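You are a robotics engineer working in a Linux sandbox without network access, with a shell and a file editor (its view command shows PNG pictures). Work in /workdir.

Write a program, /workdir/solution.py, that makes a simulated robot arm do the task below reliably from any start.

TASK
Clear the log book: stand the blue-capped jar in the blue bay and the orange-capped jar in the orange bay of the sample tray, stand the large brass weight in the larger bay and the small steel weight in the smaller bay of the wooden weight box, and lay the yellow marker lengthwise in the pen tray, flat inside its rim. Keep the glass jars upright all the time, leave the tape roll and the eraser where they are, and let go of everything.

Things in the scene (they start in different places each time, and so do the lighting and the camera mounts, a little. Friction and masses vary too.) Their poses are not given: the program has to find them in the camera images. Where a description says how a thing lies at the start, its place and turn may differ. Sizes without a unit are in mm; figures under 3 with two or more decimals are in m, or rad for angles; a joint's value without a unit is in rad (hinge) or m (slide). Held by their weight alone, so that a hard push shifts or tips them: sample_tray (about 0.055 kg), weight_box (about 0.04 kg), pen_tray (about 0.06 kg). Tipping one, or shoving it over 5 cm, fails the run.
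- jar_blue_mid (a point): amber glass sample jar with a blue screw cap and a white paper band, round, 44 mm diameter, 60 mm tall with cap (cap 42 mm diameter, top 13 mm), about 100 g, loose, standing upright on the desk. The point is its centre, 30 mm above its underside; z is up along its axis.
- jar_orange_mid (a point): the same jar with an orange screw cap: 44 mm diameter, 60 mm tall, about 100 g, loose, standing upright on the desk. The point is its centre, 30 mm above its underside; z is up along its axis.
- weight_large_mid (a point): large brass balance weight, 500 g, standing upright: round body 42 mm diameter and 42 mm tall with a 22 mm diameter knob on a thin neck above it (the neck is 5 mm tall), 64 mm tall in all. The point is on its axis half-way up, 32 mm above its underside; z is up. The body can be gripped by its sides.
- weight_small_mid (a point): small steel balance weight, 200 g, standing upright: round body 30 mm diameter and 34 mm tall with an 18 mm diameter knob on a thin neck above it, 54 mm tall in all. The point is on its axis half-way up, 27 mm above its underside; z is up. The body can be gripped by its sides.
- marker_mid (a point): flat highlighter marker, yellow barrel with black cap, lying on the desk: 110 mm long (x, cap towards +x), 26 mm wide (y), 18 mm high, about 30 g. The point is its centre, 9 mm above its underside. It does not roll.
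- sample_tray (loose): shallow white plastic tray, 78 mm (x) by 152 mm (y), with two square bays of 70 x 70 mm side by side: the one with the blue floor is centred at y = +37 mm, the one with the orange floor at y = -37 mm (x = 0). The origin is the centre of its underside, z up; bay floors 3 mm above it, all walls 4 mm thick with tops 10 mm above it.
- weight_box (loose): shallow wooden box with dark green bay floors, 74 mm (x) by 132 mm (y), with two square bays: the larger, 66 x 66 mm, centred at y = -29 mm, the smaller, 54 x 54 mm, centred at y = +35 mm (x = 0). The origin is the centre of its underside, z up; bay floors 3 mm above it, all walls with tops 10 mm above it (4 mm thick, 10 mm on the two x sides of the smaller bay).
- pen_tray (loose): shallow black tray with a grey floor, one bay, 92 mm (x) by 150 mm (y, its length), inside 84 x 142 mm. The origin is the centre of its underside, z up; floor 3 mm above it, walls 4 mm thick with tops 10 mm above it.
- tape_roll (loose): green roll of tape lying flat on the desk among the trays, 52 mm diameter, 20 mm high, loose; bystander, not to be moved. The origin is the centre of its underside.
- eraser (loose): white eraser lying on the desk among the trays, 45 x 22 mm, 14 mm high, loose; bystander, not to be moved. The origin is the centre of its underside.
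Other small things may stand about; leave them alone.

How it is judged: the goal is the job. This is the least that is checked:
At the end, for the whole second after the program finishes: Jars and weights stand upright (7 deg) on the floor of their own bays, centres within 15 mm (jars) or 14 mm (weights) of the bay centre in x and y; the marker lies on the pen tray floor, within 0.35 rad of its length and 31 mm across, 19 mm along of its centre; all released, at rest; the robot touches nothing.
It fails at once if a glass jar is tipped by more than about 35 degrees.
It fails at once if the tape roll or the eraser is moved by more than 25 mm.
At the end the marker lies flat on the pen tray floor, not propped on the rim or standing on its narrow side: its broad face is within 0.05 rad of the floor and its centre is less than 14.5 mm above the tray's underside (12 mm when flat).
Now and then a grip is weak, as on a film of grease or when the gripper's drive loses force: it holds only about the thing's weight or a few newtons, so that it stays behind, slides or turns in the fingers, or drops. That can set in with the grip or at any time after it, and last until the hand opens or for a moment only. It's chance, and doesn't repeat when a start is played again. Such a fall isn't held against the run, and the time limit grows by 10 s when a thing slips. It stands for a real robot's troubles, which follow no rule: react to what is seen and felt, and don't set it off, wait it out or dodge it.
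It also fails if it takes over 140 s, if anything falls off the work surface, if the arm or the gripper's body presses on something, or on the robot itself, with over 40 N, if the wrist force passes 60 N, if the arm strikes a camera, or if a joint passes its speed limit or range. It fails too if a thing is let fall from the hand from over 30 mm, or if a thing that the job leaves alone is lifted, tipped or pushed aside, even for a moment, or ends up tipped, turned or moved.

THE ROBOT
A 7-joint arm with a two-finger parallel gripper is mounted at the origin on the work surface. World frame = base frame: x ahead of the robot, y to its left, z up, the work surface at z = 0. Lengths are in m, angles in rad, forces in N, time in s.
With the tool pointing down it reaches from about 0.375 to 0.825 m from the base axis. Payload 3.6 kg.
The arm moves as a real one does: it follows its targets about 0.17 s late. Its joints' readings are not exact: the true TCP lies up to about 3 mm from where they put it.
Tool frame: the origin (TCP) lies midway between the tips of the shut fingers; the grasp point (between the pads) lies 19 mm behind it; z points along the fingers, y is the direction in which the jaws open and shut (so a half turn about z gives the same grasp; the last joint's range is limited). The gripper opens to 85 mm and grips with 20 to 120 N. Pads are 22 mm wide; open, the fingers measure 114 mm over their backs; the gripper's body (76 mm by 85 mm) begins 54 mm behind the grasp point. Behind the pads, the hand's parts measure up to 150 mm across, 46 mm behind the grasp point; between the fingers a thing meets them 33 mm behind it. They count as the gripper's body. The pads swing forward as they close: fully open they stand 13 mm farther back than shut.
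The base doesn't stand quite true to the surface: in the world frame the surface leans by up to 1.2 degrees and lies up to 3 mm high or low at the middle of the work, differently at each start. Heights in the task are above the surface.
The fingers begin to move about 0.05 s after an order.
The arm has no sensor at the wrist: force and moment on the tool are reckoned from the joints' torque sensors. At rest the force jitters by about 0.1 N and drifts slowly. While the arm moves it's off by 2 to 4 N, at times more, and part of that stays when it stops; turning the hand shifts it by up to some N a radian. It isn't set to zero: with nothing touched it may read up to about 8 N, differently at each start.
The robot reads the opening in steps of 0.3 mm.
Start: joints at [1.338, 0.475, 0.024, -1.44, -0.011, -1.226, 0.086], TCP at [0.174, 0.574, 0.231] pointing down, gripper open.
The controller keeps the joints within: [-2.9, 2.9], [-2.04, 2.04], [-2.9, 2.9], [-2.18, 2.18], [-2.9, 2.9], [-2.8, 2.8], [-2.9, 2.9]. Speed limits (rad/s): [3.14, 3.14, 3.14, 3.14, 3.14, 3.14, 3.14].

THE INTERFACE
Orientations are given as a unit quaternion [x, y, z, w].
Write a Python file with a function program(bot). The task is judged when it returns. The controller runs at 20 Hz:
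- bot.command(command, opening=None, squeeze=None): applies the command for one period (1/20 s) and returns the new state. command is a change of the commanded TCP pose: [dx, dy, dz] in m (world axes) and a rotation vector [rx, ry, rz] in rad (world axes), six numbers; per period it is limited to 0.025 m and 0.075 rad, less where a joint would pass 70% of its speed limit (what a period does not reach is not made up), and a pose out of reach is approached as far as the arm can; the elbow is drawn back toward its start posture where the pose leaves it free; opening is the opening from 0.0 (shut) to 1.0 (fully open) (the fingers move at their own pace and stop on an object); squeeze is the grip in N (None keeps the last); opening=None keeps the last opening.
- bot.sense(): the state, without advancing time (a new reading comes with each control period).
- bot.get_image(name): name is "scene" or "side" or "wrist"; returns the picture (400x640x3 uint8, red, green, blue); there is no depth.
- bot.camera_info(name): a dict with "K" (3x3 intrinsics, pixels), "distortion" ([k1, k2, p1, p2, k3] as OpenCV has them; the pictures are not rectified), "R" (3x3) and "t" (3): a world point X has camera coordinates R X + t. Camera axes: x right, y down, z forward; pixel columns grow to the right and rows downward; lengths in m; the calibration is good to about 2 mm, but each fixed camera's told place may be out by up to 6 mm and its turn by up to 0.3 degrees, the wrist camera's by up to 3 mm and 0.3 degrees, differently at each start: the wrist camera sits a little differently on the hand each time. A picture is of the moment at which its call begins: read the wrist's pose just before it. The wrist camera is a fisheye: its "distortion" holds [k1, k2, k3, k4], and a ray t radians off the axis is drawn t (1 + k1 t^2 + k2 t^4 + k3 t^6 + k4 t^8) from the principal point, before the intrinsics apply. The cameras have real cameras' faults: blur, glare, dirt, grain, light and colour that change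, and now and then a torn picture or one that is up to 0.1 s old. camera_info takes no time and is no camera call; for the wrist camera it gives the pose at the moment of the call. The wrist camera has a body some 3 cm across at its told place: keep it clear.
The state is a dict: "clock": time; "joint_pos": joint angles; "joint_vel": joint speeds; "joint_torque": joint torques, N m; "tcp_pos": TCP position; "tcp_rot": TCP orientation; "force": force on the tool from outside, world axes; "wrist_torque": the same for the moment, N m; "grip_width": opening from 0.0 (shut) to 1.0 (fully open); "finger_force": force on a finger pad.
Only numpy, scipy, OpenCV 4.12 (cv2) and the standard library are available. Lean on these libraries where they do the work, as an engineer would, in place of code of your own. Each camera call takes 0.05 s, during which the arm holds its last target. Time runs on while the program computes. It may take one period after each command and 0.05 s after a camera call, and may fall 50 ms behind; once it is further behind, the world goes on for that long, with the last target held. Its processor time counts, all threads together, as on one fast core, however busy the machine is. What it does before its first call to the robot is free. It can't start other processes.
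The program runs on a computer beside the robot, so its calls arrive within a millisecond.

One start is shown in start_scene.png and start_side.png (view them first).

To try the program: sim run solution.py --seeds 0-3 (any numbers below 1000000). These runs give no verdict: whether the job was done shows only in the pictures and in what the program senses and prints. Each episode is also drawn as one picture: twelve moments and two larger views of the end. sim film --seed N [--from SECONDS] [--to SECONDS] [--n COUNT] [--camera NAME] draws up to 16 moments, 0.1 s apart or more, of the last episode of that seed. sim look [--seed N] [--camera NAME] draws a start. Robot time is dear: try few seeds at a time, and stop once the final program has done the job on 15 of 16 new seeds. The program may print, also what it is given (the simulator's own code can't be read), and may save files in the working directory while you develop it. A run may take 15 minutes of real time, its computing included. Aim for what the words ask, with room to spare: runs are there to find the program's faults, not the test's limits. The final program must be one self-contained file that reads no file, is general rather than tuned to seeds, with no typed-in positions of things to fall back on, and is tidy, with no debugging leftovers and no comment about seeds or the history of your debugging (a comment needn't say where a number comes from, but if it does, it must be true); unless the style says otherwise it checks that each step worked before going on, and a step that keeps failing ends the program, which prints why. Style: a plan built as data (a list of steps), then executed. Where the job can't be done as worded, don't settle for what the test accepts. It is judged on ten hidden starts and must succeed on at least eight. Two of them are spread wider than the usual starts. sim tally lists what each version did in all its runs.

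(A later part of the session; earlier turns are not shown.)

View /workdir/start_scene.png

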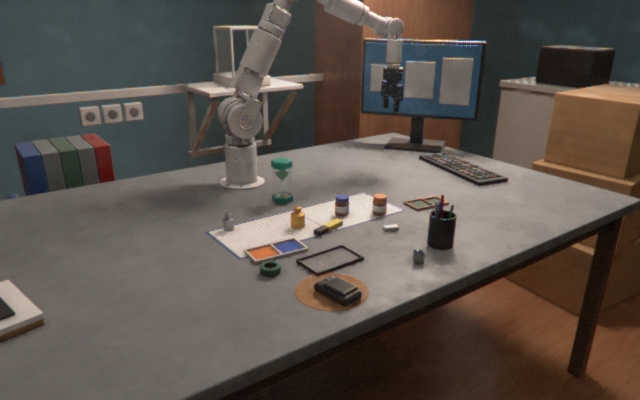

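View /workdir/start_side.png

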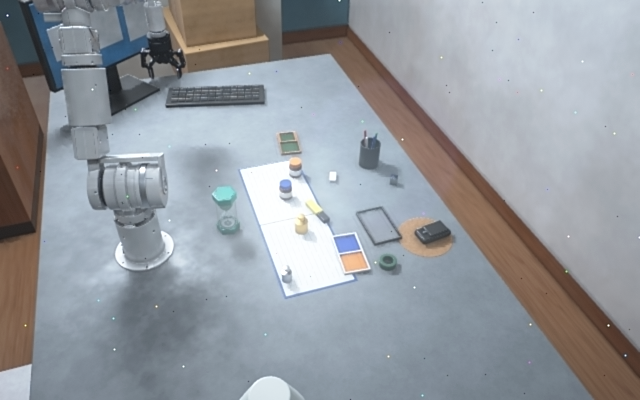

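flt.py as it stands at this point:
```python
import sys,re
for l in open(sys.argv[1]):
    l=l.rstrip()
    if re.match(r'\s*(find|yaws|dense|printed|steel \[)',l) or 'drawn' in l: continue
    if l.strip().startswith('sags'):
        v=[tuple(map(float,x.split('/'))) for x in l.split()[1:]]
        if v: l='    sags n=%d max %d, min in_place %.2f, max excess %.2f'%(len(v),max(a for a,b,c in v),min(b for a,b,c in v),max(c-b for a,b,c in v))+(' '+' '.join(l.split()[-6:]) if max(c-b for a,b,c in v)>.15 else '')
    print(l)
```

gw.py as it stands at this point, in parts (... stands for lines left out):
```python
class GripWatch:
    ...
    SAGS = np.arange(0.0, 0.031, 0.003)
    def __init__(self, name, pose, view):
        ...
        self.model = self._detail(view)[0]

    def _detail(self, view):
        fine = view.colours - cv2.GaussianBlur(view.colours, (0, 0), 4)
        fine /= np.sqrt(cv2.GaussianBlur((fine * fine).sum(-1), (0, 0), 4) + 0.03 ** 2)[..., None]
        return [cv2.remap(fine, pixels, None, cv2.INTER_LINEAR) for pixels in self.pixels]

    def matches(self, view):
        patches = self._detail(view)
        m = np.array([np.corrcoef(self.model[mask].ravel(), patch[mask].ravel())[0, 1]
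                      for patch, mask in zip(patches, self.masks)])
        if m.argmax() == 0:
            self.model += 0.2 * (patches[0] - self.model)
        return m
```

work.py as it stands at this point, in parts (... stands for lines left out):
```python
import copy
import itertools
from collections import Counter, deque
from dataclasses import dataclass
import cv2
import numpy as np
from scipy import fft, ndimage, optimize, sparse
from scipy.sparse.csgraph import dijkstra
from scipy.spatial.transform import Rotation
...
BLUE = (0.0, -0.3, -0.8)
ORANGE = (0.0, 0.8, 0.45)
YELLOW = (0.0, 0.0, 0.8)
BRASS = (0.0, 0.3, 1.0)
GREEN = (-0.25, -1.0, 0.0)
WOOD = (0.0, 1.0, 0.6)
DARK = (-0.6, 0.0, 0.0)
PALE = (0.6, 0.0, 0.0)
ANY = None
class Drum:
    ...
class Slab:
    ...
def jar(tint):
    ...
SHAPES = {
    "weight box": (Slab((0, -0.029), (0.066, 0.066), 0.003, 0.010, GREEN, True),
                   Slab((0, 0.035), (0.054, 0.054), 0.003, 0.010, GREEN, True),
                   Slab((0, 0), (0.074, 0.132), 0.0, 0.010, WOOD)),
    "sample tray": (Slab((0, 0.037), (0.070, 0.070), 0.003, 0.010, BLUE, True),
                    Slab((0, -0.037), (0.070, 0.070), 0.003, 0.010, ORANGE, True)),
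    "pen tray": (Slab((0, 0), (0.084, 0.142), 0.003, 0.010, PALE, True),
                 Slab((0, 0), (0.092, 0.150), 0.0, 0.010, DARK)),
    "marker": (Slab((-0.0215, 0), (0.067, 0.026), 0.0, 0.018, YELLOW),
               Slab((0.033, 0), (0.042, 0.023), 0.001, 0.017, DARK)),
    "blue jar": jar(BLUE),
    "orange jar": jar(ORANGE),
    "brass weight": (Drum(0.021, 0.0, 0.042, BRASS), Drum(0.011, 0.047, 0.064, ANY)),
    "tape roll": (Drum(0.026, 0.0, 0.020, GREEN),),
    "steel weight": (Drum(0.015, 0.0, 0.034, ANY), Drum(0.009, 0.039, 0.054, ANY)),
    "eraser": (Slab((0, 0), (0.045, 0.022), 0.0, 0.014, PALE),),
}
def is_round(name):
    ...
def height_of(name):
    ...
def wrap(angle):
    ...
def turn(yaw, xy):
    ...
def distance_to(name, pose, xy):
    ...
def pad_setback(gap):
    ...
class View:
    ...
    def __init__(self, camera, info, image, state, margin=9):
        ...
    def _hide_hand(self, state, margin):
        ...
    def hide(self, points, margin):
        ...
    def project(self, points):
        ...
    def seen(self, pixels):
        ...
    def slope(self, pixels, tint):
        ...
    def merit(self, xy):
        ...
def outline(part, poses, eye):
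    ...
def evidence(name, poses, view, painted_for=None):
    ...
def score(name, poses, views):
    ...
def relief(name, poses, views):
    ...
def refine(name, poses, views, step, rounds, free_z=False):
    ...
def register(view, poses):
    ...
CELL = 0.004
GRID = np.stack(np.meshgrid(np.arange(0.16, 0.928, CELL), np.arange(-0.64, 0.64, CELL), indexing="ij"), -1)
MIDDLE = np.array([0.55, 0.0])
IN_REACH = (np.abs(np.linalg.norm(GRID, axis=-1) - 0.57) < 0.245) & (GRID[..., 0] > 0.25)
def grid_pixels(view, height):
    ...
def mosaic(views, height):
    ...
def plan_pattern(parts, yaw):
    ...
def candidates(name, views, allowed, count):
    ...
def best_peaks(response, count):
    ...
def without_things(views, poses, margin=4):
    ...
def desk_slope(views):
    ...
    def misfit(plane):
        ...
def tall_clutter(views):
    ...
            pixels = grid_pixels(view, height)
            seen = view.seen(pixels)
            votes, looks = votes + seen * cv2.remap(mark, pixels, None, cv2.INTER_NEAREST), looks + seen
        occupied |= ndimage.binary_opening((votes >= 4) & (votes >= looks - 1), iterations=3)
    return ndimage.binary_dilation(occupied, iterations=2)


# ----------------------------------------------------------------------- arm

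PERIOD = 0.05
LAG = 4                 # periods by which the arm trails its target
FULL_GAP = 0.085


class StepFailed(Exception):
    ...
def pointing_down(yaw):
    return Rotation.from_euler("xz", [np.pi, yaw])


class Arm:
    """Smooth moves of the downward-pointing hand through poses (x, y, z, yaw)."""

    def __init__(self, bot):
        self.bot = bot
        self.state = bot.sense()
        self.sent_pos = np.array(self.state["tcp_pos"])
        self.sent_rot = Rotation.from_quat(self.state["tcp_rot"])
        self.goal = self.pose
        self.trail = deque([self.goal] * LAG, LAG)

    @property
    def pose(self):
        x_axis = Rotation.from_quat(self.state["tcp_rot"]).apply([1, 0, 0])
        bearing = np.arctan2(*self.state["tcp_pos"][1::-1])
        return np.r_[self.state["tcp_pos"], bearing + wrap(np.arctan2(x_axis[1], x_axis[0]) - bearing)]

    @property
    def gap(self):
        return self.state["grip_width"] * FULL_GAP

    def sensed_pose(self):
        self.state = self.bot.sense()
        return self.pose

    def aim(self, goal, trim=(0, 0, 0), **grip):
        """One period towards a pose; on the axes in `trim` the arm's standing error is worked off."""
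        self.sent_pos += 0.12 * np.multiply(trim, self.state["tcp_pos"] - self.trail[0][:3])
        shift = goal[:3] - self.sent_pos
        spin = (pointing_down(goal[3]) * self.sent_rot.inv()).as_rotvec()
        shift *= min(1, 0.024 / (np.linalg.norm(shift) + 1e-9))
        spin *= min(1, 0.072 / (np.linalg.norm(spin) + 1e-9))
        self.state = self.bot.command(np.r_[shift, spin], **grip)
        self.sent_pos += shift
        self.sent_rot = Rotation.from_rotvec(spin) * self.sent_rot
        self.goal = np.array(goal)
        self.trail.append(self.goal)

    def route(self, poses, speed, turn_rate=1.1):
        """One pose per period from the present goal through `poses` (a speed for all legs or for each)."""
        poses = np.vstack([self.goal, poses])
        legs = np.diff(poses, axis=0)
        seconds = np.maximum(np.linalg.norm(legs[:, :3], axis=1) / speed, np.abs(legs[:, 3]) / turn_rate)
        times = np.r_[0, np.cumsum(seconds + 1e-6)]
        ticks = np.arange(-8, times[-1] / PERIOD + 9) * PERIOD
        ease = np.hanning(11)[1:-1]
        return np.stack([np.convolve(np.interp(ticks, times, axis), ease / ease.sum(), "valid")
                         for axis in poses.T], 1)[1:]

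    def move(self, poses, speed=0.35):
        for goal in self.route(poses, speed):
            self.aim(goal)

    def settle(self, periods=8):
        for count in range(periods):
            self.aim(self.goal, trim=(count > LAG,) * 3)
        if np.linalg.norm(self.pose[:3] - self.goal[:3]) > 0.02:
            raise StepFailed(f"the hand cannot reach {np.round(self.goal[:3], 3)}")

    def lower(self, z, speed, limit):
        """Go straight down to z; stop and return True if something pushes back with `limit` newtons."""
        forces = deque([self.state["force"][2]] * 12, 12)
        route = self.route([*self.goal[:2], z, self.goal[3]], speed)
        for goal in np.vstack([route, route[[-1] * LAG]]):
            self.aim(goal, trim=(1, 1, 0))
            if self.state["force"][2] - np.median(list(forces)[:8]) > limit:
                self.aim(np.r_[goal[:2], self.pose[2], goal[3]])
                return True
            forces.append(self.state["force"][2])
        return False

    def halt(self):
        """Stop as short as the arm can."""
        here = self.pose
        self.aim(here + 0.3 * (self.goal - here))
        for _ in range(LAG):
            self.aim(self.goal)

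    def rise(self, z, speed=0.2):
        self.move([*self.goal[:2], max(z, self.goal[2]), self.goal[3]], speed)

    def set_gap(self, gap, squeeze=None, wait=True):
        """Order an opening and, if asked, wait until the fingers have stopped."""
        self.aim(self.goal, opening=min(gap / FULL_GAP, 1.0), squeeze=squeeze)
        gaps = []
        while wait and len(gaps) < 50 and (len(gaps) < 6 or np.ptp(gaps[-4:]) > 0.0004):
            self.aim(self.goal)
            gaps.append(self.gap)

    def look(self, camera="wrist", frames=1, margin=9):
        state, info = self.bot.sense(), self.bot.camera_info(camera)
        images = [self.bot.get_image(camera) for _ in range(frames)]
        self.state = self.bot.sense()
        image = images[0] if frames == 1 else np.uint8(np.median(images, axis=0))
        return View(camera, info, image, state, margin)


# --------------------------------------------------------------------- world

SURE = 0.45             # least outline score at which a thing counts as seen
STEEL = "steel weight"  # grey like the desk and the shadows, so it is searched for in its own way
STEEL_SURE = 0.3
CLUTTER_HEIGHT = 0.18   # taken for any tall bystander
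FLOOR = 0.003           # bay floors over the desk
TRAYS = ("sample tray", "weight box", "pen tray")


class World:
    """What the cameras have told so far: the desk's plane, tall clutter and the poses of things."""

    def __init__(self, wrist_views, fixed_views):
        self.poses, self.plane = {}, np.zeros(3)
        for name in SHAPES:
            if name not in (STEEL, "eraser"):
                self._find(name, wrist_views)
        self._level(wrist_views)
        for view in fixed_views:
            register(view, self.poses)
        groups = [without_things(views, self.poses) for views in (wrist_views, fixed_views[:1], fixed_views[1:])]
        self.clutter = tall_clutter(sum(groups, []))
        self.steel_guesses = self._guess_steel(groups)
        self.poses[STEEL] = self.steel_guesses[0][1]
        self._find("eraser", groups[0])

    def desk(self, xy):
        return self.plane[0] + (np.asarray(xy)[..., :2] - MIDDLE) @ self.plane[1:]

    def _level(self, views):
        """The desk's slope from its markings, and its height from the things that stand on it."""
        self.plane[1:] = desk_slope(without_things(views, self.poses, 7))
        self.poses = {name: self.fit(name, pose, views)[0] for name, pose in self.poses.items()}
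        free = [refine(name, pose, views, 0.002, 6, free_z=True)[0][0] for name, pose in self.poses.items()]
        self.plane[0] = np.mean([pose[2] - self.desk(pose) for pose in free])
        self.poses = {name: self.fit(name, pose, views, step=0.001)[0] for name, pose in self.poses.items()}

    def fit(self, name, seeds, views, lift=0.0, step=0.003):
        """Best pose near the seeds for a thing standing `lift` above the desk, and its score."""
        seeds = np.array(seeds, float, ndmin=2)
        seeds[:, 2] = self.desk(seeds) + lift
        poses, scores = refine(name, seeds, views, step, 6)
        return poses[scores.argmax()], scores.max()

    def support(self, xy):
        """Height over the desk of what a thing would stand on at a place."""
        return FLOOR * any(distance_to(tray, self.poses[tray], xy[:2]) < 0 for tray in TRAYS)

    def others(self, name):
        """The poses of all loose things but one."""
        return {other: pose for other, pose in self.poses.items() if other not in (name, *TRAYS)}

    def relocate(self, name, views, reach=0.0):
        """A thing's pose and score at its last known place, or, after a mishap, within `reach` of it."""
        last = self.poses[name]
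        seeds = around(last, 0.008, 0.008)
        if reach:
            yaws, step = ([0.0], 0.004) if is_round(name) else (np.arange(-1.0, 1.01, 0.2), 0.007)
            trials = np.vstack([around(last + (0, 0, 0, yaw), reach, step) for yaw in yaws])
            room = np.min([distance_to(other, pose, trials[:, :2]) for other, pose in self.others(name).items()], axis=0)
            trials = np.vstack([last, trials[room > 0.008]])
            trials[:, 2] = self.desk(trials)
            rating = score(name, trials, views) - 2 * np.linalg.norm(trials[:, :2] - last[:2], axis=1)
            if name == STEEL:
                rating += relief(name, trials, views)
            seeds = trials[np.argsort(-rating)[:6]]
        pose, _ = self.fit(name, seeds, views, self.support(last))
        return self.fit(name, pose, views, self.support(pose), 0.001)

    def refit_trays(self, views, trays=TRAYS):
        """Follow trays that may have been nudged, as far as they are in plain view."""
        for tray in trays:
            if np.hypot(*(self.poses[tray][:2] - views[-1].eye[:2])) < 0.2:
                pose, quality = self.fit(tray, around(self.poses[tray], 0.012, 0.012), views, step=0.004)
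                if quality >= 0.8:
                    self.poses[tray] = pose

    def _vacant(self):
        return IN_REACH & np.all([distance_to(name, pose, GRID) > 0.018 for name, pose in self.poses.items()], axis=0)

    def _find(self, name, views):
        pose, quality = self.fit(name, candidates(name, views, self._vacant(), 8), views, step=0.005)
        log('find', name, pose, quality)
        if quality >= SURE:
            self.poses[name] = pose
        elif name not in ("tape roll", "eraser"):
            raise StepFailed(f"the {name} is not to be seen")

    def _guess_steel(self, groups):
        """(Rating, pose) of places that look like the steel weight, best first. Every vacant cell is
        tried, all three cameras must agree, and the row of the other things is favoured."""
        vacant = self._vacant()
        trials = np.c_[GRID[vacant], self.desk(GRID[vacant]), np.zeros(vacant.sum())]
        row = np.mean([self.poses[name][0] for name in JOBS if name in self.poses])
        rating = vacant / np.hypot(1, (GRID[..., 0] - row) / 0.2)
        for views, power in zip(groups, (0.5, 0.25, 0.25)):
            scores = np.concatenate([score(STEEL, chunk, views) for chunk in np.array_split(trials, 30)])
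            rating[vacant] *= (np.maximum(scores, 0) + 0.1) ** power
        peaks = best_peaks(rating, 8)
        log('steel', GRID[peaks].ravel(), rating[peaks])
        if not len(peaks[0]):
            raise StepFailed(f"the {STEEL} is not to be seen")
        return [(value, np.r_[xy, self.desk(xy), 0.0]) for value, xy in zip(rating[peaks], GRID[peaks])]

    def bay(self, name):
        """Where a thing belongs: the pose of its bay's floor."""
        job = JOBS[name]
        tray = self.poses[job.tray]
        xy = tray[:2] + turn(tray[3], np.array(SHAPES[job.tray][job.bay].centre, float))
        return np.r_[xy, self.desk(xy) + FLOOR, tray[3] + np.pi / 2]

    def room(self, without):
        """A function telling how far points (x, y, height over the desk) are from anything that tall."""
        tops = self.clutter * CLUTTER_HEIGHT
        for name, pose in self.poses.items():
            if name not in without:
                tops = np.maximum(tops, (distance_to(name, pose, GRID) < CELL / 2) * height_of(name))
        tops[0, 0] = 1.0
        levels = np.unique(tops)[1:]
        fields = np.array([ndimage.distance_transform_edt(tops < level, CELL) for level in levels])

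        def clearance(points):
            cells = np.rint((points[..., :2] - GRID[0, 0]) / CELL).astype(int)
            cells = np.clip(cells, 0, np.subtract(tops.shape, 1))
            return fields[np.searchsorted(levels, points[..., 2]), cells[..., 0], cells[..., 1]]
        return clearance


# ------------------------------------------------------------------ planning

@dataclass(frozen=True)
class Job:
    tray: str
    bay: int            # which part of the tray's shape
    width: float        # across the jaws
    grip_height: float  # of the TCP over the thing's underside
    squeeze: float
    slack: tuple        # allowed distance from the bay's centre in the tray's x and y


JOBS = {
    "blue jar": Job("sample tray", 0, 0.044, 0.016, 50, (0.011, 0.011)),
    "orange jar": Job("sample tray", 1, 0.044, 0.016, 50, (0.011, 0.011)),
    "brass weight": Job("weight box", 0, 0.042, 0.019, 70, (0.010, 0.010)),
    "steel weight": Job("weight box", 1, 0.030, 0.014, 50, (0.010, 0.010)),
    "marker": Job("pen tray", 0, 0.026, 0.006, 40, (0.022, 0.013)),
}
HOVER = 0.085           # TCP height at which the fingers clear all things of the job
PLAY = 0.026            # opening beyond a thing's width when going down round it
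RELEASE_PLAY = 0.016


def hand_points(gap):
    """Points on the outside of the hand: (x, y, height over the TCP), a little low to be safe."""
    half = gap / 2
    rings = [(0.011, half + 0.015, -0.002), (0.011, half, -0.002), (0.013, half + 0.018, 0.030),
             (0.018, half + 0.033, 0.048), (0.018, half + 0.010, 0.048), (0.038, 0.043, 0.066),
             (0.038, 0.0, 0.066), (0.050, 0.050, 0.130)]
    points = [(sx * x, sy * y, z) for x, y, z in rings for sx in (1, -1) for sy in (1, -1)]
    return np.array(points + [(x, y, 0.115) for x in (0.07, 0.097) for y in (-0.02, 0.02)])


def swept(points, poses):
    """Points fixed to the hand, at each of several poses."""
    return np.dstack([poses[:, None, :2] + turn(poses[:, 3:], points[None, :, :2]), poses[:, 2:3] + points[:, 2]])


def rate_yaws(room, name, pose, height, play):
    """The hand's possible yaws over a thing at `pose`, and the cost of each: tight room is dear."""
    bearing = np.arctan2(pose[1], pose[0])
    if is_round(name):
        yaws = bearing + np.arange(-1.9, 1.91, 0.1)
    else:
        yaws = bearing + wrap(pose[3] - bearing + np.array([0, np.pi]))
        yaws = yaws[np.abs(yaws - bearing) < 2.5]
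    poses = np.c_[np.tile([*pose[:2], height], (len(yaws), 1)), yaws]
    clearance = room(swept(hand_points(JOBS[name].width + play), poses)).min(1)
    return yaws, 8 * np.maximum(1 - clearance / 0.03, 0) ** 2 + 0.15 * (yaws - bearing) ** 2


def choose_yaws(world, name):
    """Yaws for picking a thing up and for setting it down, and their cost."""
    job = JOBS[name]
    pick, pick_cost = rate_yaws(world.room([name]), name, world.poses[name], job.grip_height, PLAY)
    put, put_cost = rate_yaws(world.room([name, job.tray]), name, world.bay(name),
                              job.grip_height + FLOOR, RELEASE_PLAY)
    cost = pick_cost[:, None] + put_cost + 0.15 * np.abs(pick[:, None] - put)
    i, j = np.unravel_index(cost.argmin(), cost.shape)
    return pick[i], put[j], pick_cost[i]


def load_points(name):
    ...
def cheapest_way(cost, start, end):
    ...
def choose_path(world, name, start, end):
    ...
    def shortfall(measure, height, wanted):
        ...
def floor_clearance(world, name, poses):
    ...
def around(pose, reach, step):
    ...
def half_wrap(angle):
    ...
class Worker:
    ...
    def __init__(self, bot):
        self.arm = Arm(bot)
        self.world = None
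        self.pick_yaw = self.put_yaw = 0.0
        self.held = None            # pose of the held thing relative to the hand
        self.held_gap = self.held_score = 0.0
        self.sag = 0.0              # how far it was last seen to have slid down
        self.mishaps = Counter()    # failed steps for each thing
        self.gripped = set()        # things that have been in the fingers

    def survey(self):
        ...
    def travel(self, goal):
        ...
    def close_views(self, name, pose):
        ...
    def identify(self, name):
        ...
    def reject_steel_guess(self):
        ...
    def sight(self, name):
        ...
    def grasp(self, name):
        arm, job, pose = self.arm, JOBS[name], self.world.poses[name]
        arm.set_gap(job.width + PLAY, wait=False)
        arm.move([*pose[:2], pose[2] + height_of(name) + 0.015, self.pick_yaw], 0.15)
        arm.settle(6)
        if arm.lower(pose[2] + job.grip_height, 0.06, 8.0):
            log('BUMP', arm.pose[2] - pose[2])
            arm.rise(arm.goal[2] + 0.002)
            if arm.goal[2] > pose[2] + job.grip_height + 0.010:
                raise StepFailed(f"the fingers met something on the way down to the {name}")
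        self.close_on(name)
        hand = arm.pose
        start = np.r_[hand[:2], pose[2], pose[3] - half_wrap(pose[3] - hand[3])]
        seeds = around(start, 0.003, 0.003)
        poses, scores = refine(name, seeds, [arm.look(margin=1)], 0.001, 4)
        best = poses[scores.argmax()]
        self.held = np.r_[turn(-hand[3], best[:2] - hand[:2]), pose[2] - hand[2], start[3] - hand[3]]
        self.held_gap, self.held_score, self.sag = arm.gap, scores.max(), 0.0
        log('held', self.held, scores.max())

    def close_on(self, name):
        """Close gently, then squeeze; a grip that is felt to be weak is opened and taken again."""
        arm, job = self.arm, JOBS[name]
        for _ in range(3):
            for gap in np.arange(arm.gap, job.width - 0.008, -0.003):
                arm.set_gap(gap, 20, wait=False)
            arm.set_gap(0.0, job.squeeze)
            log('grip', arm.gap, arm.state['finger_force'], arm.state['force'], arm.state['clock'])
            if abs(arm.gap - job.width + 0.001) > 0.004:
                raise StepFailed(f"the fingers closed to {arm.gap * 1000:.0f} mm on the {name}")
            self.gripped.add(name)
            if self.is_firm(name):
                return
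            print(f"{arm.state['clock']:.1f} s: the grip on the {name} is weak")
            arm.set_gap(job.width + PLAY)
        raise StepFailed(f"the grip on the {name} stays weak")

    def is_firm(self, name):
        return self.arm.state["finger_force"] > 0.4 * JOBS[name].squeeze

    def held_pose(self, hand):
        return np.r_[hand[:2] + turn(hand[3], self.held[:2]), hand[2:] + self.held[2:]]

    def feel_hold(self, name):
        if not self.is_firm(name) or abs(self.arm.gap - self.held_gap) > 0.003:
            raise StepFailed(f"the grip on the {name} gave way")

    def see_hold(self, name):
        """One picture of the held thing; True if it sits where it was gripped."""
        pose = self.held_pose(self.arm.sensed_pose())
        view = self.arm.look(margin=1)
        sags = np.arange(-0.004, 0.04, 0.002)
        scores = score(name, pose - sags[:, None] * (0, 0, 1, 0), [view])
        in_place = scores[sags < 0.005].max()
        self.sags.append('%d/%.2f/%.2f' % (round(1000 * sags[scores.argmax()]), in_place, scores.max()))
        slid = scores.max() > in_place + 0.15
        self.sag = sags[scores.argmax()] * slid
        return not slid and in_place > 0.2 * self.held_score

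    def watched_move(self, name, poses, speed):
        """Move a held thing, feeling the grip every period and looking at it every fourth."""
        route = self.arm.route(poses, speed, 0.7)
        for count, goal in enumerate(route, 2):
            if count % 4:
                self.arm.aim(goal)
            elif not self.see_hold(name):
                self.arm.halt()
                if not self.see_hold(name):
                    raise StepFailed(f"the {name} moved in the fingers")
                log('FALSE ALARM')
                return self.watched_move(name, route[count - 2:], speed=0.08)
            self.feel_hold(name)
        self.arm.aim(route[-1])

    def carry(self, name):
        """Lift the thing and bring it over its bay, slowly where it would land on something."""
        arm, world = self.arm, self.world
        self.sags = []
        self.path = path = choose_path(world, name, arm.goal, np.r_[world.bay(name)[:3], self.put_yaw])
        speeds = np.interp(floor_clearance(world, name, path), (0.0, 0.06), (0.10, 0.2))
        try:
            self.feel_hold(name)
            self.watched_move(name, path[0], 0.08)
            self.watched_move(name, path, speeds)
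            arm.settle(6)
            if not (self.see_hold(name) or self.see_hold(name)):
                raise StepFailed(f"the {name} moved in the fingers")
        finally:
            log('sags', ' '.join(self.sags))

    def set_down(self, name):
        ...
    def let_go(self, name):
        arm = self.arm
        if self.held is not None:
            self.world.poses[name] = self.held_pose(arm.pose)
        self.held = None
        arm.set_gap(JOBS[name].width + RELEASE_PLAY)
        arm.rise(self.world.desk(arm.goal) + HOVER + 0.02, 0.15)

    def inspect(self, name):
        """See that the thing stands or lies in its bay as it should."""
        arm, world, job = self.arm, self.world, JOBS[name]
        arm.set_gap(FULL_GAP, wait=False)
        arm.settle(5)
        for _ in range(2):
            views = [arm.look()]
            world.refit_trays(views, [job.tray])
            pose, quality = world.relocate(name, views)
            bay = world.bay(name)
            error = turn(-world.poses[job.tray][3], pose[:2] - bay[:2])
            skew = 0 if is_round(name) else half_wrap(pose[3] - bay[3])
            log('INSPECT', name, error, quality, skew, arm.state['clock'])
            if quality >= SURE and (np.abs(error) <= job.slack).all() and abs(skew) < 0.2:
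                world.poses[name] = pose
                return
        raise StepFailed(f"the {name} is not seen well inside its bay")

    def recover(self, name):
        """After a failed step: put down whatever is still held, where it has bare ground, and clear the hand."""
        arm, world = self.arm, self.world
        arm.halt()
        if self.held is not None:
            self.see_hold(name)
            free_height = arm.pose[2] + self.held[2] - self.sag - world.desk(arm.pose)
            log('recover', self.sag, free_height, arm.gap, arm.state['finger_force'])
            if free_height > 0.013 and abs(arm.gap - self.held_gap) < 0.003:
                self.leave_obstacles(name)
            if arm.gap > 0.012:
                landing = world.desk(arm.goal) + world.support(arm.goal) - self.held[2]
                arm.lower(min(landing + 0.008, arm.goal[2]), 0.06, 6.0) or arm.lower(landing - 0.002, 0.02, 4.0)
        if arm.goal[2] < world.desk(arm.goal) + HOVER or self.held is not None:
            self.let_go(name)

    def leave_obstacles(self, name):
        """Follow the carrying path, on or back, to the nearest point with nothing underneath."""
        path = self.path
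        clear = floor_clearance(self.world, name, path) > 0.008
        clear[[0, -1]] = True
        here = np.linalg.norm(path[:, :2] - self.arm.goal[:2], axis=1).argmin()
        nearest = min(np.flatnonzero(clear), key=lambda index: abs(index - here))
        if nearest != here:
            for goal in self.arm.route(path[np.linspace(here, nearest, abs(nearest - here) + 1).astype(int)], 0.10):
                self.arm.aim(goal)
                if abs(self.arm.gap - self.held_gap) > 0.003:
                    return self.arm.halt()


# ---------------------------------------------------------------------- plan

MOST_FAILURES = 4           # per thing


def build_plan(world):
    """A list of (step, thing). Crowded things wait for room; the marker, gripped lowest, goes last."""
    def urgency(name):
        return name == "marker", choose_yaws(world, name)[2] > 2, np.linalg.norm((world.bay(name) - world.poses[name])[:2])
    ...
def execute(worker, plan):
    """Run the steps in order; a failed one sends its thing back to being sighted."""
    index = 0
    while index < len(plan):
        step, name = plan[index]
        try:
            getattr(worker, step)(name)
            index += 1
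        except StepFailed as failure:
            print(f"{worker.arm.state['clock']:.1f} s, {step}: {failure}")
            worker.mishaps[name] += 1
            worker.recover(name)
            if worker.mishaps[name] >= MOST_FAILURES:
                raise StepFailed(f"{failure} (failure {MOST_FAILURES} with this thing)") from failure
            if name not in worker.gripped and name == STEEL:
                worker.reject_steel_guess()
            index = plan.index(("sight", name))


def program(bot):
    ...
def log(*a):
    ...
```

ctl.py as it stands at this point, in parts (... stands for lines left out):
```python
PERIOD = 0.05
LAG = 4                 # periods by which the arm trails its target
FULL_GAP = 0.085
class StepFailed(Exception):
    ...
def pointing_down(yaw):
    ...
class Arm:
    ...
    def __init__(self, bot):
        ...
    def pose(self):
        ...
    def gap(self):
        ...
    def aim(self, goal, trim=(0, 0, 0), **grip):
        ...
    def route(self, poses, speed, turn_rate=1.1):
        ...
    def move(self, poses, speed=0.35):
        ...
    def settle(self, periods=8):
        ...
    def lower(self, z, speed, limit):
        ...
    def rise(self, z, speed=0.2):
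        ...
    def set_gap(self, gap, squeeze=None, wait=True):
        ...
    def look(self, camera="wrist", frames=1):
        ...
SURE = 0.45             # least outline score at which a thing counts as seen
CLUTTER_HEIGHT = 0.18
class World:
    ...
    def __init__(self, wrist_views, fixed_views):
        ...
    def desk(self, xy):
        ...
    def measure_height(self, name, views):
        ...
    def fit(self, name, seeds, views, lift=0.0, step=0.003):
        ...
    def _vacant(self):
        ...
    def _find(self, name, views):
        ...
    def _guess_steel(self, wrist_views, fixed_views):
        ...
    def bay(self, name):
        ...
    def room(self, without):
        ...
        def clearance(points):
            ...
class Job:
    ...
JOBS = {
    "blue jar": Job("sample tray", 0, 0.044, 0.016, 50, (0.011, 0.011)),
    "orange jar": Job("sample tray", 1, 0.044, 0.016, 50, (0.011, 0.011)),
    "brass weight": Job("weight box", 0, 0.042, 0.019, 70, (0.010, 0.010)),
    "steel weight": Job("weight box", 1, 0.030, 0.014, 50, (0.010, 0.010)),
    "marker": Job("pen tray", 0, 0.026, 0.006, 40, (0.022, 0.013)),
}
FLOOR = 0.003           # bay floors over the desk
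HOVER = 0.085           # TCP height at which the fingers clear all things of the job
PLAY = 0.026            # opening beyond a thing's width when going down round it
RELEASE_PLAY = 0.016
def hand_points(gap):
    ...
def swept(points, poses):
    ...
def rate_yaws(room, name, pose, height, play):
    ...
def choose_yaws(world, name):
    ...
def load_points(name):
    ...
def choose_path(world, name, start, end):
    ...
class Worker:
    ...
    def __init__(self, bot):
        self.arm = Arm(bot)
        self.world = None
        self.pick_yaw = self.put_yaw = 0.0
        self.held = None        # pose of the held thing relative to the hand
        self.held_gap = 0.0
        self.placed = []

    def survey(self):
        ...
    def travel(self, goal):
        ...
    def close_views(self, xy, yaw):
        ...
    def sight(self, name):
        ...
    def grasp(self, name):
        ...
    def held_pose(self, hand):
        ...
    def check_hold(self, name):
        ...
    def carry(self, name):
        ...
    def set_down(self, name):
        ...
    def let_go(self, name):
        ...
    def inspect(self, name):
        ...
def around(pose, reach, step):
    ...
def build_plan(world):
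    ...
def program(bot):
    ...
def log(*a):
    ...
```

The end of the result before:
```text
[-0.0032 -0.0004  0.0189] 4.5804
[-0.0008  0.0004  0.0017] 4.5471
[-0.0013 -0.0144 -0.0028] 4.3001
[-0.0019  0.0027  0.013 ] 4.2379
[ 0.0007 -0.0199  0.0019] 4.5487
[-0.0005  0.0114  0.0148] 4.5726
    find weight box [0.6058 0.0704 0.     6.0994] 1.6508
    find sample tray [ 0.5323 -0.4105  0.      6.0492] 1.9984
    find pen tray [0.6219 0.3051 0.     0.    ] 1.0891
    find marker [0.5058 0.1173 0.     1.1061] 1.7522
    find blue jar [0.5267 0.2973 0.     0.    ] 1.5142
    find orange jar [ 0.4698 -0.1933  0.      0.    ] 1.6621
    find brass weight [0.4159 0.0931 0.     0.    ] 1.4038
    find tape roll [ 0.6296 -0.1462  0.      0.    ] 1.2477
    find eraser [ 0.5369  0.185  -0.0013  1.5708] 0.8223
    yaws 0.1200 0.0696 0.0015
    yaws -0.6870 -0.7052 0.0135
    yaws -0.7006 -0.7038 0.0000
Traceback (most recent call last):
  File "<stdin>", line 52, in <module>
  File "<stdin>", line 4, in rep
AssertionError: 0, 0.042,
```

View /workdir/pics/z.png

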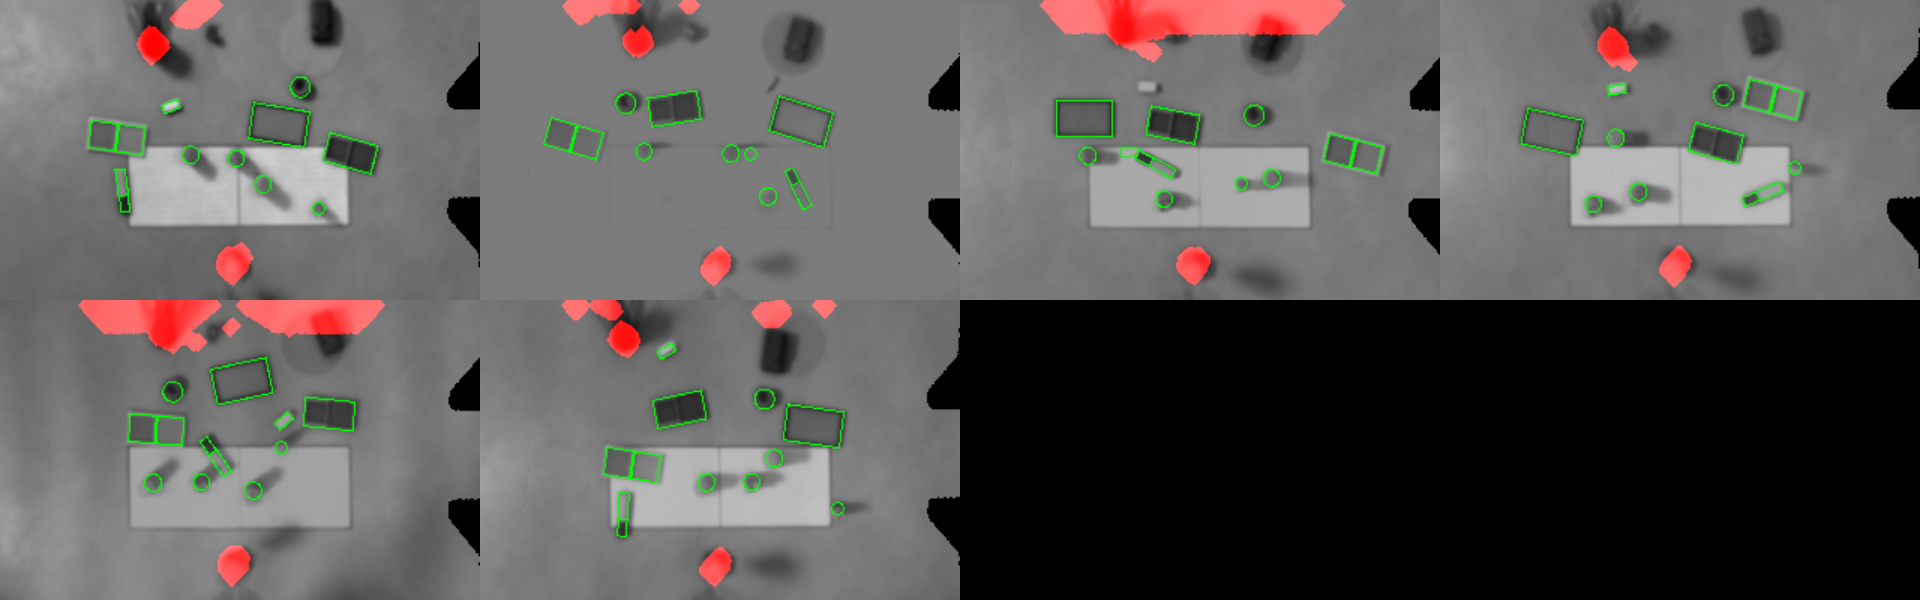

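```bash
cd /workdir; cat > ed.py <<'E'
s=open('work.py').read()
def rep(a,b):
    global s
    assert s.count(a)==1,a
    s=s.replace(a,b)
def between(a,b,new):
    global s
    i=s.index(a); j=s.index(b,i); s=s[:i]+new+s[j:]
E
cat > e1.py <<'E'
exec(open('ed.py').read())
g=open('gw.py').read()
g=g[:g.index("    def matches")]+'''    def slide(self, view):
        """The distance slid (0 if it sits as gripped), or None if the thing is not recognised at all."""
        patches = self._detail(view)
        matches = np.array([np.corrcoef(self.model[mask].ravel(), patch[mask].ravel())[0, 1]
                            for patch, mask in zip(patches, self.masks)])
        in_place = matches[:2].max()
        SAGLOG.append('%d/%.2f/%.2f' % (3 * matches.argmax(), in_place, matches.max()))
        if matches.max() > max(in_place + 0.15, 0.4):
            return self.SAGS[matches.argmax()]
        if matches.argmax() == 0:
            self.model += 0.2 * (patches[0] - self.model)
        return 0.0 if in_place > 0.2 else None


'''
rep("# ----------------------------------------------------------------------- arm",g+"# ----------------------------------------------------------------------- arm")
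rep("def log(","SAGLOG = []\ndef log(")
rep("        self.sags = []\n","        SAGLOG.clear()\n"); rep("' '.join(self.sags)","' '.join(SAGLOG)")
between("    def see_hold","    def watched_move",'''    def see_hold(self):
        """One picture of the held thing; True if it sits where it was gripped."""
        return self.watch.slide(self.arm.look(margin=1)) == 0

''')
s=s.replace("self.see_hold(name) or self.see_hold(name)","self.see_hold() or self.see_hold()").replace("not self.see_hold(name)","not self.see_hold()")
between("        seeds = around(start, 0.003","    def close_on",'''        view = arm.look(margin=1)
        poses, scores = refine(name, around(start, 0.003, 0.003), [view], 0.001, 4)
        seen = poses[scores.argmax()]
        # Along the pads the thing is both seen now and known from before; between them, the offset
        # seen is the camera's own error, which the picture of the bay will share.
        along = turn(-hand[3], (seen[:2] + pose[:2]) / 2 - hand[:2])[0]
        across = turn(-hand[3], seen[:2] - hand[:2])[1]
        self.held = np.array([along, across, pose[2] - hand[2], start[3] - hand[3]])
        self.held_gap, self.watch = arm.gap, GripWatch(name, seen, view)
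        log('held', self.held, scores.max())

''')
rep("        self.held_gap = self.held_score = 0.0\n        self.sag = 0.0              # how far it was last seen to have slid down\n","        self.held_gap = 0.0\n        self.watch = self.path = None\n")
rep("> 0.4 * JOBS[name].squeeze","> 0.75 * JOBS[name].squeeze")
rep("abs(arm.gap - job.width + 0.001) > 0.004","not -0.004 < arm.gap - job.width < 0.0015")
between("    def sensed_pose","    def aim","")
rep("    grip_height: float","    opening: float      # when going down round the thing\n    grip_height: float")
for a,b in (('", 0, 0.044, ','0.070, '),('", 1, 0.044, ','0.070, '),('", 0, 0.042, ','0.070, '),('", 1, 0.030, ','0.064, '),('", 0, 0.026, ','0.052, ')): rep(a,a+b)
rep("PLAY = 0.026            # opening beyond a thing's width when going down round it\nRELEASE_PLAY = 0.016","RELEASE_PLAY = 0.016    # opening beyond a thing's width when letting go")
s=s.replace("job.width + PLAY","job.opening")
rep("def rate_yaws(room, name, pose, height, play)","def rate_yaws(room, name, pose, height, gap)")
rep("hand_points(JOBS[name].width + play)","hand_points(gap)")
rep("job.grip_height, PLAY)","job.grip_height, job.opening)")
rep("job.grip_height + FLOOR, RELEASE_PLAY)","job.grip_height + FLOOR, job.width + RELEASE_PLAY)")
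between("    def inspect","# ---------------------------------------------------------------------- plan\n",'''    def inspect(self, name):
        """See that the thing stands or lies in its bay as it should."""
        arm, world = self.arm, self.world
        arm.set_gap(FULL_GAP, wait=False)
        arm.settle(5)
        for _ in range(2):
            views = [arm.look()]
            world.refit_trays(views, [JOBS[name].tray])
            pose, quality = world.relocate(name, views)
            log('INSPECT', name, turn(-world.bay(name)[3] + np.pi / 2, pose[:2] - world.bay(name)[:2]), quality, half_wrap(pose[3] - world.bay(name)[3]) * (name == 'marker'), arm.state['clock'])
            if quality >= (STEEL_SURE_IN_BAY if name == STEEL else SURE) and world.in_bay(name, pose):
                world.poses[name] = pose
                return
        raise StepFailed(f"the {name} is not seen well inside its bay")

    def recover(self, name):
        """After a failed step: put down whatever is still held, clear of any rim, and lift the hand."""
        arm, world = self.arm, self.world
        arm.halt()
        if self.held is not None:
            log('recover', arm.gap, arm.state['finger_force'], arm.pose)
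            if abs(arm.gap - self.held_gap) < 0.003 and self.path is not None:
                self.leave_obstacles(name)
            if arm.gap > 0.012:
                landing = world.desk(arm.goal) + world.support(arm.goal) - self.held[2]
                if not arm.lower(min(landing + 0.008, arm.goal[2]), 0.06, 6.0):
                    arm.lower(landing - 0.003, 0.02, 4.0)
        if self.held is not None or arm.goal[2] < world.desk(arm.goal) + HOVER - 0.005:
            self.let_go(name)

    def leave_obstacles(self, name):
        """Follow the carrying path, on or back, to the nearest point with nothing under the thing.
        A thing that has slid down would push what it meets, so that is moved only a short way."""
        arm, path = self.arm, self.path
        clear = floor_clearance(self.world, name, path) > 0.006
        clear[[0, -1]] = True
        distances = np.linalg.norm(path[:, :2] - arm.goal[:2], axis=1)
        here, nearest = distances.argmin(), np.where(clear, distances, np.inf).argmin()
        log('leave', distances[nearest], nearest, len(path))
        if here == nearest:
            return
        short = distances[nearest] < 0.04
        stretch = path[np.linspace(here, nearest, abs(nearest - here) + 1).astype(int)]
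        for count, goal in enumerate(arm.route(stretch, 0.10)):
            if abs(arm.gap - self.held_gap) > 0.003 or (not short and count % 4 == 0 and not self.see_hold()):
                arm.halt()
                return
            arm.aim(goal)
        arm.settle(LAG)


''')
rep("        self.path = path = choose","        self.path = None\n        self.path = path = choose")
rep("STEEL_SURE = 0.3\n","STEEL_SURE = 0.3\nSTEEL_SURE_IN_BAY = 0.7\n")
rep("    def room(self",'''    def in_bay(self, name, pose):
        """Whether a pose is well inside a thing's bay, and for the marker along it."""
        bay = self.bay(name)
        error = turn(-self.poses[JOBS[name].tray][3], pose[:2] - bay[:2])
        return (np.abs(error) <= JOBS[name].slack).all() and (is_round(name) or abs(half_wrap(pose[3] - bay[3])) < 0.2)

    def room(self''')
rep('''            index = plan.index(("sight", name))''','''            landed = step == "carry" and worker.world.in_bay(name, worker.world.poses[name])
            index = plan.index(("inspect" if landed else "sight", name))''')
rep("a failed one sends its thing back to being sighted.","after a failed one its thing is put down and sighted afresh.")
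rep('self._find("eraser", groups[0])','self._find("eraser", wrist_views, 0.035)')
rep("def _vacant(self):","def _vacant(self, margin=0.018):")
rep("GRID) > 0.018 for","GRID) > margin for")
rep("def _find(self, name, views):","def _find(self, name, views, margin=0.018):")
rep("self._vacant(), 8)","self._vacant(margin), 8)")
open('work.py','w').write(s)
E
python3 e1.py
cat > inj.txt <<'E'


# fault injection for testing the recovery: the fingers are eased off the thing while the force reading is kept normal
_inner = program
def program(bot):
    rng = np.random.default_rng(int(abs(bot.sense()['force'][0]) * 1e6))
    class Inj:
        def __init__(s): s.t = None; s.on = False; s.n = 0; s.sq = 50; s.skip = False
        def __getattr__(s, a): return getattr(bot, a)
        def fix(s, r):
            if s.on: r = dict(r, finger_force=s.sq)
            return r
        def sense(s): return s.fix(bot.sense())
        def command(s, c, opening=None, squeeze=None):
            st = bot.sense()
            if opening is not None:
                s.on = False; s.t = None
                if opening == 0 and squeeze:
                    s.sq = squeeze
                    if not s.skip and s.n < 4: s.t = st['clock'] + rng.choice([0.8, rng.uniform(1.8, 3.6)], p=[.3, .7])
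                    s.skip = not s.skip
            elif s.t and st['clock'] > s.t:
                s.t = None; s.on = True; s.n += 1; opening = st['grip_width'] + 0.0026 / 0.085
                print('INJECT', round(st['clock'], 2), st['tcp_pos'])
            return s.fix(bot.command(c, opening=opening, squeeze=squeeze))
    _inner(Inj())
E
cat work.py inj.txt rec.txt > dev.py; time sim run dev.py --seeds 7-10 > o.txt; python3 flt.py o.txt | grep -v -E "^    (tray|lift|held)"
```

```text
seed 7: ran (140.28 s, 8.03 s of it while the program computed)
  peaks (forces smoothed over 0.04 s; joint_speed as a share of its limit): {'wrist_N': 26.0, 'joint_speed': 0.38}
    plane [-0.0008  0.0106  0.0154]
    guess [ 0.3931 -0.3174 -0.0073  0.    ] 0.4430 0.4574 0.2955
    guess [ 0.4752 -0.1418 -0.0038  0.    ] 0.3628 0.3178 0.0711
    guess [ 0.3805 -0.2753 -0.0068  0.    ] 0.3441 0.2682 -0.0008
    sight blue jar [ 0.4588  0.0361 -0.0012  0.    ] [-0.0003  0.0027  0.      0.    ] 1.3460 [1.3163 1.2122] [1.082]
    grip 0.0424 51.2665 [-1.2725 -3.7141  5.8749] 30.9333
    INJECT 33.68 [0.51237201 0.20088473 0.04186281]
    sags n=15 max 15, min in_place -0.12, max excess 0.83 0/0.92/0.92 0/0.91/0.91 0/0.93/0.93 0/0.90/0.90 12/-0.12/0.71 15/-0.09/0.70
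    34.2 s, carry: the blue jar moved in the fingers
    recover 0.0451 50 [0.5124 0.2267 0.042  0.1914]
    leave 0.0421 29 30
    sight blue jar [0.5083 0.2051 0.0049 0.1917] [-0.005  -0.0222  0.0027  0.    ] 1.4886 [1.3489 1.4174] [1.3588]
    grip 0.0445 47.4664 [-0.695  -5.0728  0.9729] 44.0917
    sags n=9 max 0, min in_place 0.92, max excess 0.00
    touch True -0.0005 [-0.0179 -3.6669 10.455 ] 46.8563
    INSPECT blue jar [0.0024 0.0052] 1.5733 -0.0000 49.9500
    sight brass weight [ 0.4646 -0.0852 -0.003   0.    ] [0.0039 0.0017 0.0001 0.    ] 1.2083 [1.1371 1.1283] [0.9108]
    grip 0.0396 72.1503 [ 0.0546 -3.4492 23.5684] 56.4333
    INJECT 58.59 [0.57222257 0.02995522 0.04359809]
    sags n=12 max 15, min in_place -0.03, max excess 0.22 0/0.95/0.95 0/0.90/0.90 0/0.95/0.95 3/0.92/0.92 15/0.00/0.01 15/-0.03/0.19
    59.2 s, carry: the brass weight moved in the fingers
    recover 0.0424 70 [ 0.6043  0.0605  0.0418 -0.1791]
    leave 0.0178 17 26
    sight brass weight [ 0.5944  0.0595  0.0006 -0.1773] [ 0.0022  0.0113 -0.0223  0.    ] 1.1725 [1.0343 1.1474] [0.7604]
    grip 0.0396 71.7037 [-0.6885 -5.6288  4.7928] 67.9750
    sags n=9 max 0, min in_place 0.86, max excess 0.00
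    touch True -0.0002 [-0.2676 -3.0468  9.0584] 72.0886
    INSPECT brass weight [-0.0006  0.0004] 1.1295 0.0000 73.7750
    sight orange jar [ 0.5233 -0.1443 -0.0033  0.    ] [0.0028 0.0029 0.0001 0.    ] 1.6648 [1.4594 1.5924] [1.1907]
    grip 0.0424 51.2287 [ 1.5797 -4.9433 11.2777] 79.9833
    INJECT 83.15 [0.50427646 0.15791462 0.04098653]
    sags n=17 max 15, min in_place 0.00, max excess 0.32 0/0.81/0.81 0/0.80/0.80 0/0.81/0.81 0/0.79/0.79 15/0.00/0.32 3/0.09/0.09
    83.7 s, carry: the orange jar moved in the fingers
    recover 0.0451 50 [0.5037 0.1814 0.0409 0.7536]
    leave 0.0156 43 44
    INSPECT orange jar [ 0.002  -0.0021] 1.7067 -0.0000 88.4500
    sight steel weight [ 0.3909 -0.3176 -0.0074  0.    ] [-0.0022 -0.0002 -0.      0.    ] 0.5237 [0.3405 0.5177 0.5323] [0.3468]
    grip 0.0281 50.1023 [-2.3614 -2.5557 17.5036] 97.2833
    sags n=25 max 0, min in_place 0.67, max excess 0.00
    touch True -0.0001 [-2.1238 -4.7244  9.898 ] 50.6020
    INSPECT steel weight [0.0035 0.0076] 0.6634 0.0000 106.1667
    INSPECT steel weight [0.0034 0.0077] 0.6713 0.0000 106.2167
    106.2 s, inspect: the steel weight is not seen well inside its bay
    sight steel weight [ 0.6404  0.1463  0.0054 -1.0845] [0.001  0.0079 0.0003 0.    ] 1.1543 [0.7242 1.2263 1.0489] [0.7178]
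    grip 0.0281 49.7645 [-0.509  -1.6113  1.2899] 116.1667
    sags n=7 max 0, min in_place 0.87, max excess 0.00
    INJECT 118.18 [0.63974887 0.13803484 0.04038547]
    touch False -0.0101 [ 0.4538 -1.1061  0.9083] 50
    INSPECT steel weight [-0.0083  0.0013] 0.8780 -0.0000 122.4833
    sight marker [0.3788 0.2599 0.0014 3.1013] [0.0032 0.0032 0.0001 0.0096] 1.3792 [1.1068 1.4223] [0.2335]
    grip 0.0248 42.5183 [ 0.4243 -4.8738 15.5573] 129.2917
    sags n=26 max 0, min in_place 0.73, max excess 0.00
    touch True -0.0012 [-3.3593 -4.0867 15.2535] 42.3711
    INSPECT marker [-0.0013 -0.0015] 1.4082 0.0048 138.5917
    Done: all five things were seen in their places.
    end 138.5917 /workdir/data/r_25920_2433.pkl
seed 8: ran (105.22 s, 5.97 s of it while the program computed)
  peaks (forces smoothed over 0.04 s; joint_speed as a share of its limit): {'wrist_N': 16.37, 'joint_speed': 0.42}
    plane [-0.0002 -0.0009 -0.003 ]
    guess [ 0.4902  0.1358 -0.0006  0.    ] 0.6018 0.8352 0.6973
    sight orange jar [ 0.3484 -0.2745  0.0008  0.    ] [ 0.0002  0.0028 -0.      0.    ] 1.5760 [1.0984 1.7476] [1.2695]
    grip 0.0424 52.3699 [-1.4211  6.7501 19.61  ] 23.1750
    INJECT 25.3 [ 0.44846106 -0.37444054  0.04256579]
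    sags n=11 max 24, min in_place -0.09, max excess 0.41 0/0.94/0.94 0/0.93/0.93 0/0.94/0.94 0/0.94/0.94 24/-0.09/0.32 15/0.01/0.09
    25.8 s, carry: the orange jar moved in the fingers
    recover 0.0451 50 [ 0.4658 -0.3989  0.0405 -0.6638]
    leave 0.0043 17 27
    sight orange jar [ 0.4625 -0.3964  0.0011 -0.6646] [-0.004   0.0021  0.0034  0.    ] 1.5079 [1.2981 1.4839] [1.2865]
    grip 0.0424 46.6881 [-0.125   7.8762  4.9128] 35.3917
    sags n=10 max 0, min in_place 0.86, max excess 0.00
    touch True -0.0013 [-0.7066  8.8221  7.7949] 42.7782
    INSPECT orange jar [ 0.     -0.0013] 1.3866 0.0000 41.3917
    sight steel weight [ 0.4898  0.1358 -0.0006  0.    ] [-0.0004 -0.      0.      0.    ] 0.8583 [0.6639 0.7382 0.8624] [0.7721]
    grip 0.0284 33.2950 [-3.2444  4.3426  4.4291] 49.8667
    49.9 s: the grip on the steel weight is weak
    grip 0.0281 49.9135 [-3.3413  4.7425  6.73  ] 51.4667
    sags n=19 max 0, min in_place 0.89, max excess 0.00
    touch True -0.0001 [-4.306   2.1995 13.8826] 50.7423
    INSPECT steel weight [0.0021 0.0011] 1.1039 -0.0000 59.1167
    sight brass weight [ 0.5333  0.0289 -0.0003  0.    ] [ 0.0024 -0.0012  0.      0.    ] 1.1919 [0.9145 1.196 ] [0.6984]
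    grip 0.0396 70.8259 [-1.8773  3.184  11.8011] 65.6000
    INJECT 68.9 [0.51262793 0.33979223 0.04138613]
    sags n=17 max 18, min in_place -0.10, max excess 0.25 0/0.93/0.93 0/0.90/0.90 0/0.92/0.92 0/0.91/0.91 18/-0.10/0.15 18/-0.09/0.15
    69.5 s, carry: the brass weight moved in the fingers
    recover 0.0424 70 [0.5148 0.3463 0.0414 0.986 ]
    leave 0.0003 39 40
    INSPECT brass weight [0.005  0.0071] 1.2109 -0.0000 73.4500
    sight blue jar [ 0.421   0.0994 -0.0004  0.    ] [ 0.0001  0.0033 -0.      0.    ] 1.2511 [1.1486 1.1965] [1.0414]
    grip 0.0424 50.1986 [-2.4008  5.834  20.1344] 80.3083
    sags n=22 max 0, min in_place 0.74, max excess 0.00
    touch True -0.0016 [ 0.093  10.0148 15.3698] 51.9952
    INSPECT blue jar [0.0001 0.0008] 1.0848 0.0000 88.6667
    sight marker [ 0.5108 -0.1457  0.0003  3.4154] [ 0.0006  0.0011 -0.     -0.0061] 1.6842 [1.4869 1.704 ] [0.3686]
    grip 0.0257 1.5669 [-0.774   4.7423  3.7485] 95.1000
    95.1 s: the grip on the marker is weak
    grip 0.0245 42.5216 [-1.2382  4.72    6.1839] 96.4500
    sags n=16 max 0, min in_place 0.85, max excess 0.00
    touch True -0.0011 [-1.1083 -2.138  10.8276] 43.1272
    INSPECT marker [0.0004 0.0067] 1.4892 -0.0031 103.6917
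    Done: all five things were seen in their places.
    end 103.6917 /workdir/data/r_25846_2430.pkl
seed 9: ran (123.71 s, 7.36 s of it while the program computed)
  peaks (forces smoothed over 0.04 s; joint_speed as a share of its limit): {'wrist_N': 22.43, 'joint_speed': 0.5}
    plane [-0.0016 -0.0161 -0.0067]
    guess [ 0.5354  0.1816 -0.0025  0.    ] 0.5671 0.7270 0.5699
    sight steel weight [ 0.5354  0.182  -0.0025  0.    ] [ 0.      0.0004 -0.      0.    ] 0.7602 [0.6749 0.3717 0.8295] [0.6126]
    grip 0.0281 50.1540 [-4.8625 -1.624   7.1683] 24.5833
    INJECT 26.12 [0.55654043 0.16428499 0.03707768]
    sags n=9 max 21, min in_place -0.10, max excess 0.73 0/0.83/0.83 0/0.86/0.86 0/0.92/0.92 0/0.84/0.84 21/-0.10/0.63 12/-0.04/0.55
    26.6 s, carry: the steel weight moved in the fingers
    recover 0.0309 50 [ 0.5762  0.1438  0.0353 -0.1608]
    leave 0.0130 4 11
    sight steel weight [ 0.5667  0.1442 -0.0028 -0.1591] [-0.0047 -0.0063 -0.0174  0.    ] 0.8221 [0.6277 0.7268 0.811 ] [0.7444]
    grip 0.0278 49.9167 [-4.7973 -2.3578  3.7417] 36.8083
    sags n=10 max 0, min in_place 0.91, max excess 0.00
    touch True 0.0000 [-5.4068 -2.7677  8.2102] 50.4415
    INSPECT steel weight [0.0012 0.0006] 1.1029 0.0000 42.5833
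    sight brass weight [ 0.4629 -0.0278  0.      0.    ] [ 0.0015 -0.0039  0.      0.    ] 0.9828 [0.8364 0.994 ] [0.6941]
    grip 0.0396 69.6461 [-4.1375 -2.7708 17.418 ] 48.7000
    INJECT 49.24 [ 0.46267772 -0.02742123  0.01940123]
    sags n=4 max 9, min in_place 0.20, max excess 0.45 sags 0/0.99/0.99 0/0.99/0.99 6/0.74/0.91 9/0.20/0.65
    49.7 s, carry: the brass weight moved in the fingers
    recover 0.0424 70 [ 0.4624 -0.028   0.0351 -0.1706]
    leave 0.0002 0 32
    sight brass weight [ 0.4594 -0.0286  0.0001 -0.1705] [-0.0013 -0.0006  0.0035  0.    ] 0.9789 [0.8121 1.0077] [0.7213]
    grip 0.0396 71.1200 [-4.0758 -0.8661  4.6399] 59.7833
    sags n=17 max 0, min in_place 0.68, max excess 0.00
    touch True 0.0003 [-4.0043 -1.8029  9.401 ] 72.8561
    INSPECT brass weight [-0.001  0.003] 0.9388 -0.0000 66.8333
    sight orange jar [ 0.5377 -0.0021 -0.0013  0.    ] [-0.001  -0.0069  0.0001  0.    ] 1.6817 [1.3889 1.6686] [1.3661]
    grip 0.0424 52.2281 [-4.8209 -3.0389 13.0853] 73.5250
    INJECT 76.54 [0.58528198 0.21377316 0.03575372]
    sags n=17 max 18, min in_place -0.17, max excess 0.68 0/0.96/0.96 0/0.92/0.92 0/0.91/0.91 6/0.78/0.79 18/-0.17/0.51 15/-0.12/0.52
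    77.2 s, carry: the orange jar moved in the fingers
    recover 0.0451 50 [0.593  0.2527 0.0351 0.2337]
    leave 0.0320 36 37
    INSPECT orange jar [-0.0047 -0.0008] 1.7592 -0.0000 82.1417
    sight blue jar [ 0.4663 -0.1723  0.001   0.    ] [ 0.0026 -0.0009 -0.      0.    ] 1.2126 [1.0871 1.1465] [0.8362]
    grip 0.0424 50.8185 [-3.5531 -2.7678 12.7173] 89.0500
    sags n=27 max 0, min in_place 0.86, max excess 0.00
    touch True -0.0000 [-4.0874 -2.2831  8.2671] 51.7499
    INSPECT blue jar [ 0.0011 -0.001 ] 1.7667 -0.0000 98.4667
    sight marker [ 0.4528  0.2036 -0.0013  0.588 ] [ 0.0008 -0.0008 -0.      0.0246] 1.6274 [1.6835 1.4289] [0.2447]
    grip 0.0248 42.3100 [-3.1323 -1.8567  8.3051] 104.3417
    INJECT 106.89 [ 0.46635877 -0.02823345  0.03057266]
    sags n=14 max 21, min in_place 0.12, max excess 0.34 0/0.93/0.93 0/0.92/0.92 0/0.91/0.91 0/0.89/0.89 21/0.13/0.47 0/0.12/0.12
    107.4 s, carry: the marker moved in the fingers
    recover 0.0275 40 [ 0.4649 -0.0736  0.0313  0.9562]
    leave 0.0011 34 61
    sight marker [ 0.4767 -0.0767  0.0001  0.5991] [ 0.0078 -0.0033 -0.0108 -0.3601] 1.4748 [1.3015 1.4335] [0.1681]
    grip 0.0248 42.4991 [-2.4908 -0.373  10.2581] 115.3333
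    sags n=16 max 0, min in_place 0.71, max excess 0.00
    touch True 0.0003 [-3.2952  0.5736 12.779 ] 42.6748
    INSPECT marker [0.0016 0.0027] 1.4777 0.0020 122.2500
    Done: all five things were seen in their places.
    end 122.25 /workdir/data/r_25882_2432.pkl
seed 10: ran (10.22 s, 0.82 s of it while the program computed)
  peaks (forces smoothed over 0.04 s; joint_speed as a share of its limit): {'wrist_N': 2.91, 'joint_speed': 0.31}
    Stopped: the pen tray is not to be seen
    end 8.9167 /workdir/data/r_25632_2434.pkl
4 run

real	5m19.459s
user	0m0.044s
sys	0m0.000s
```

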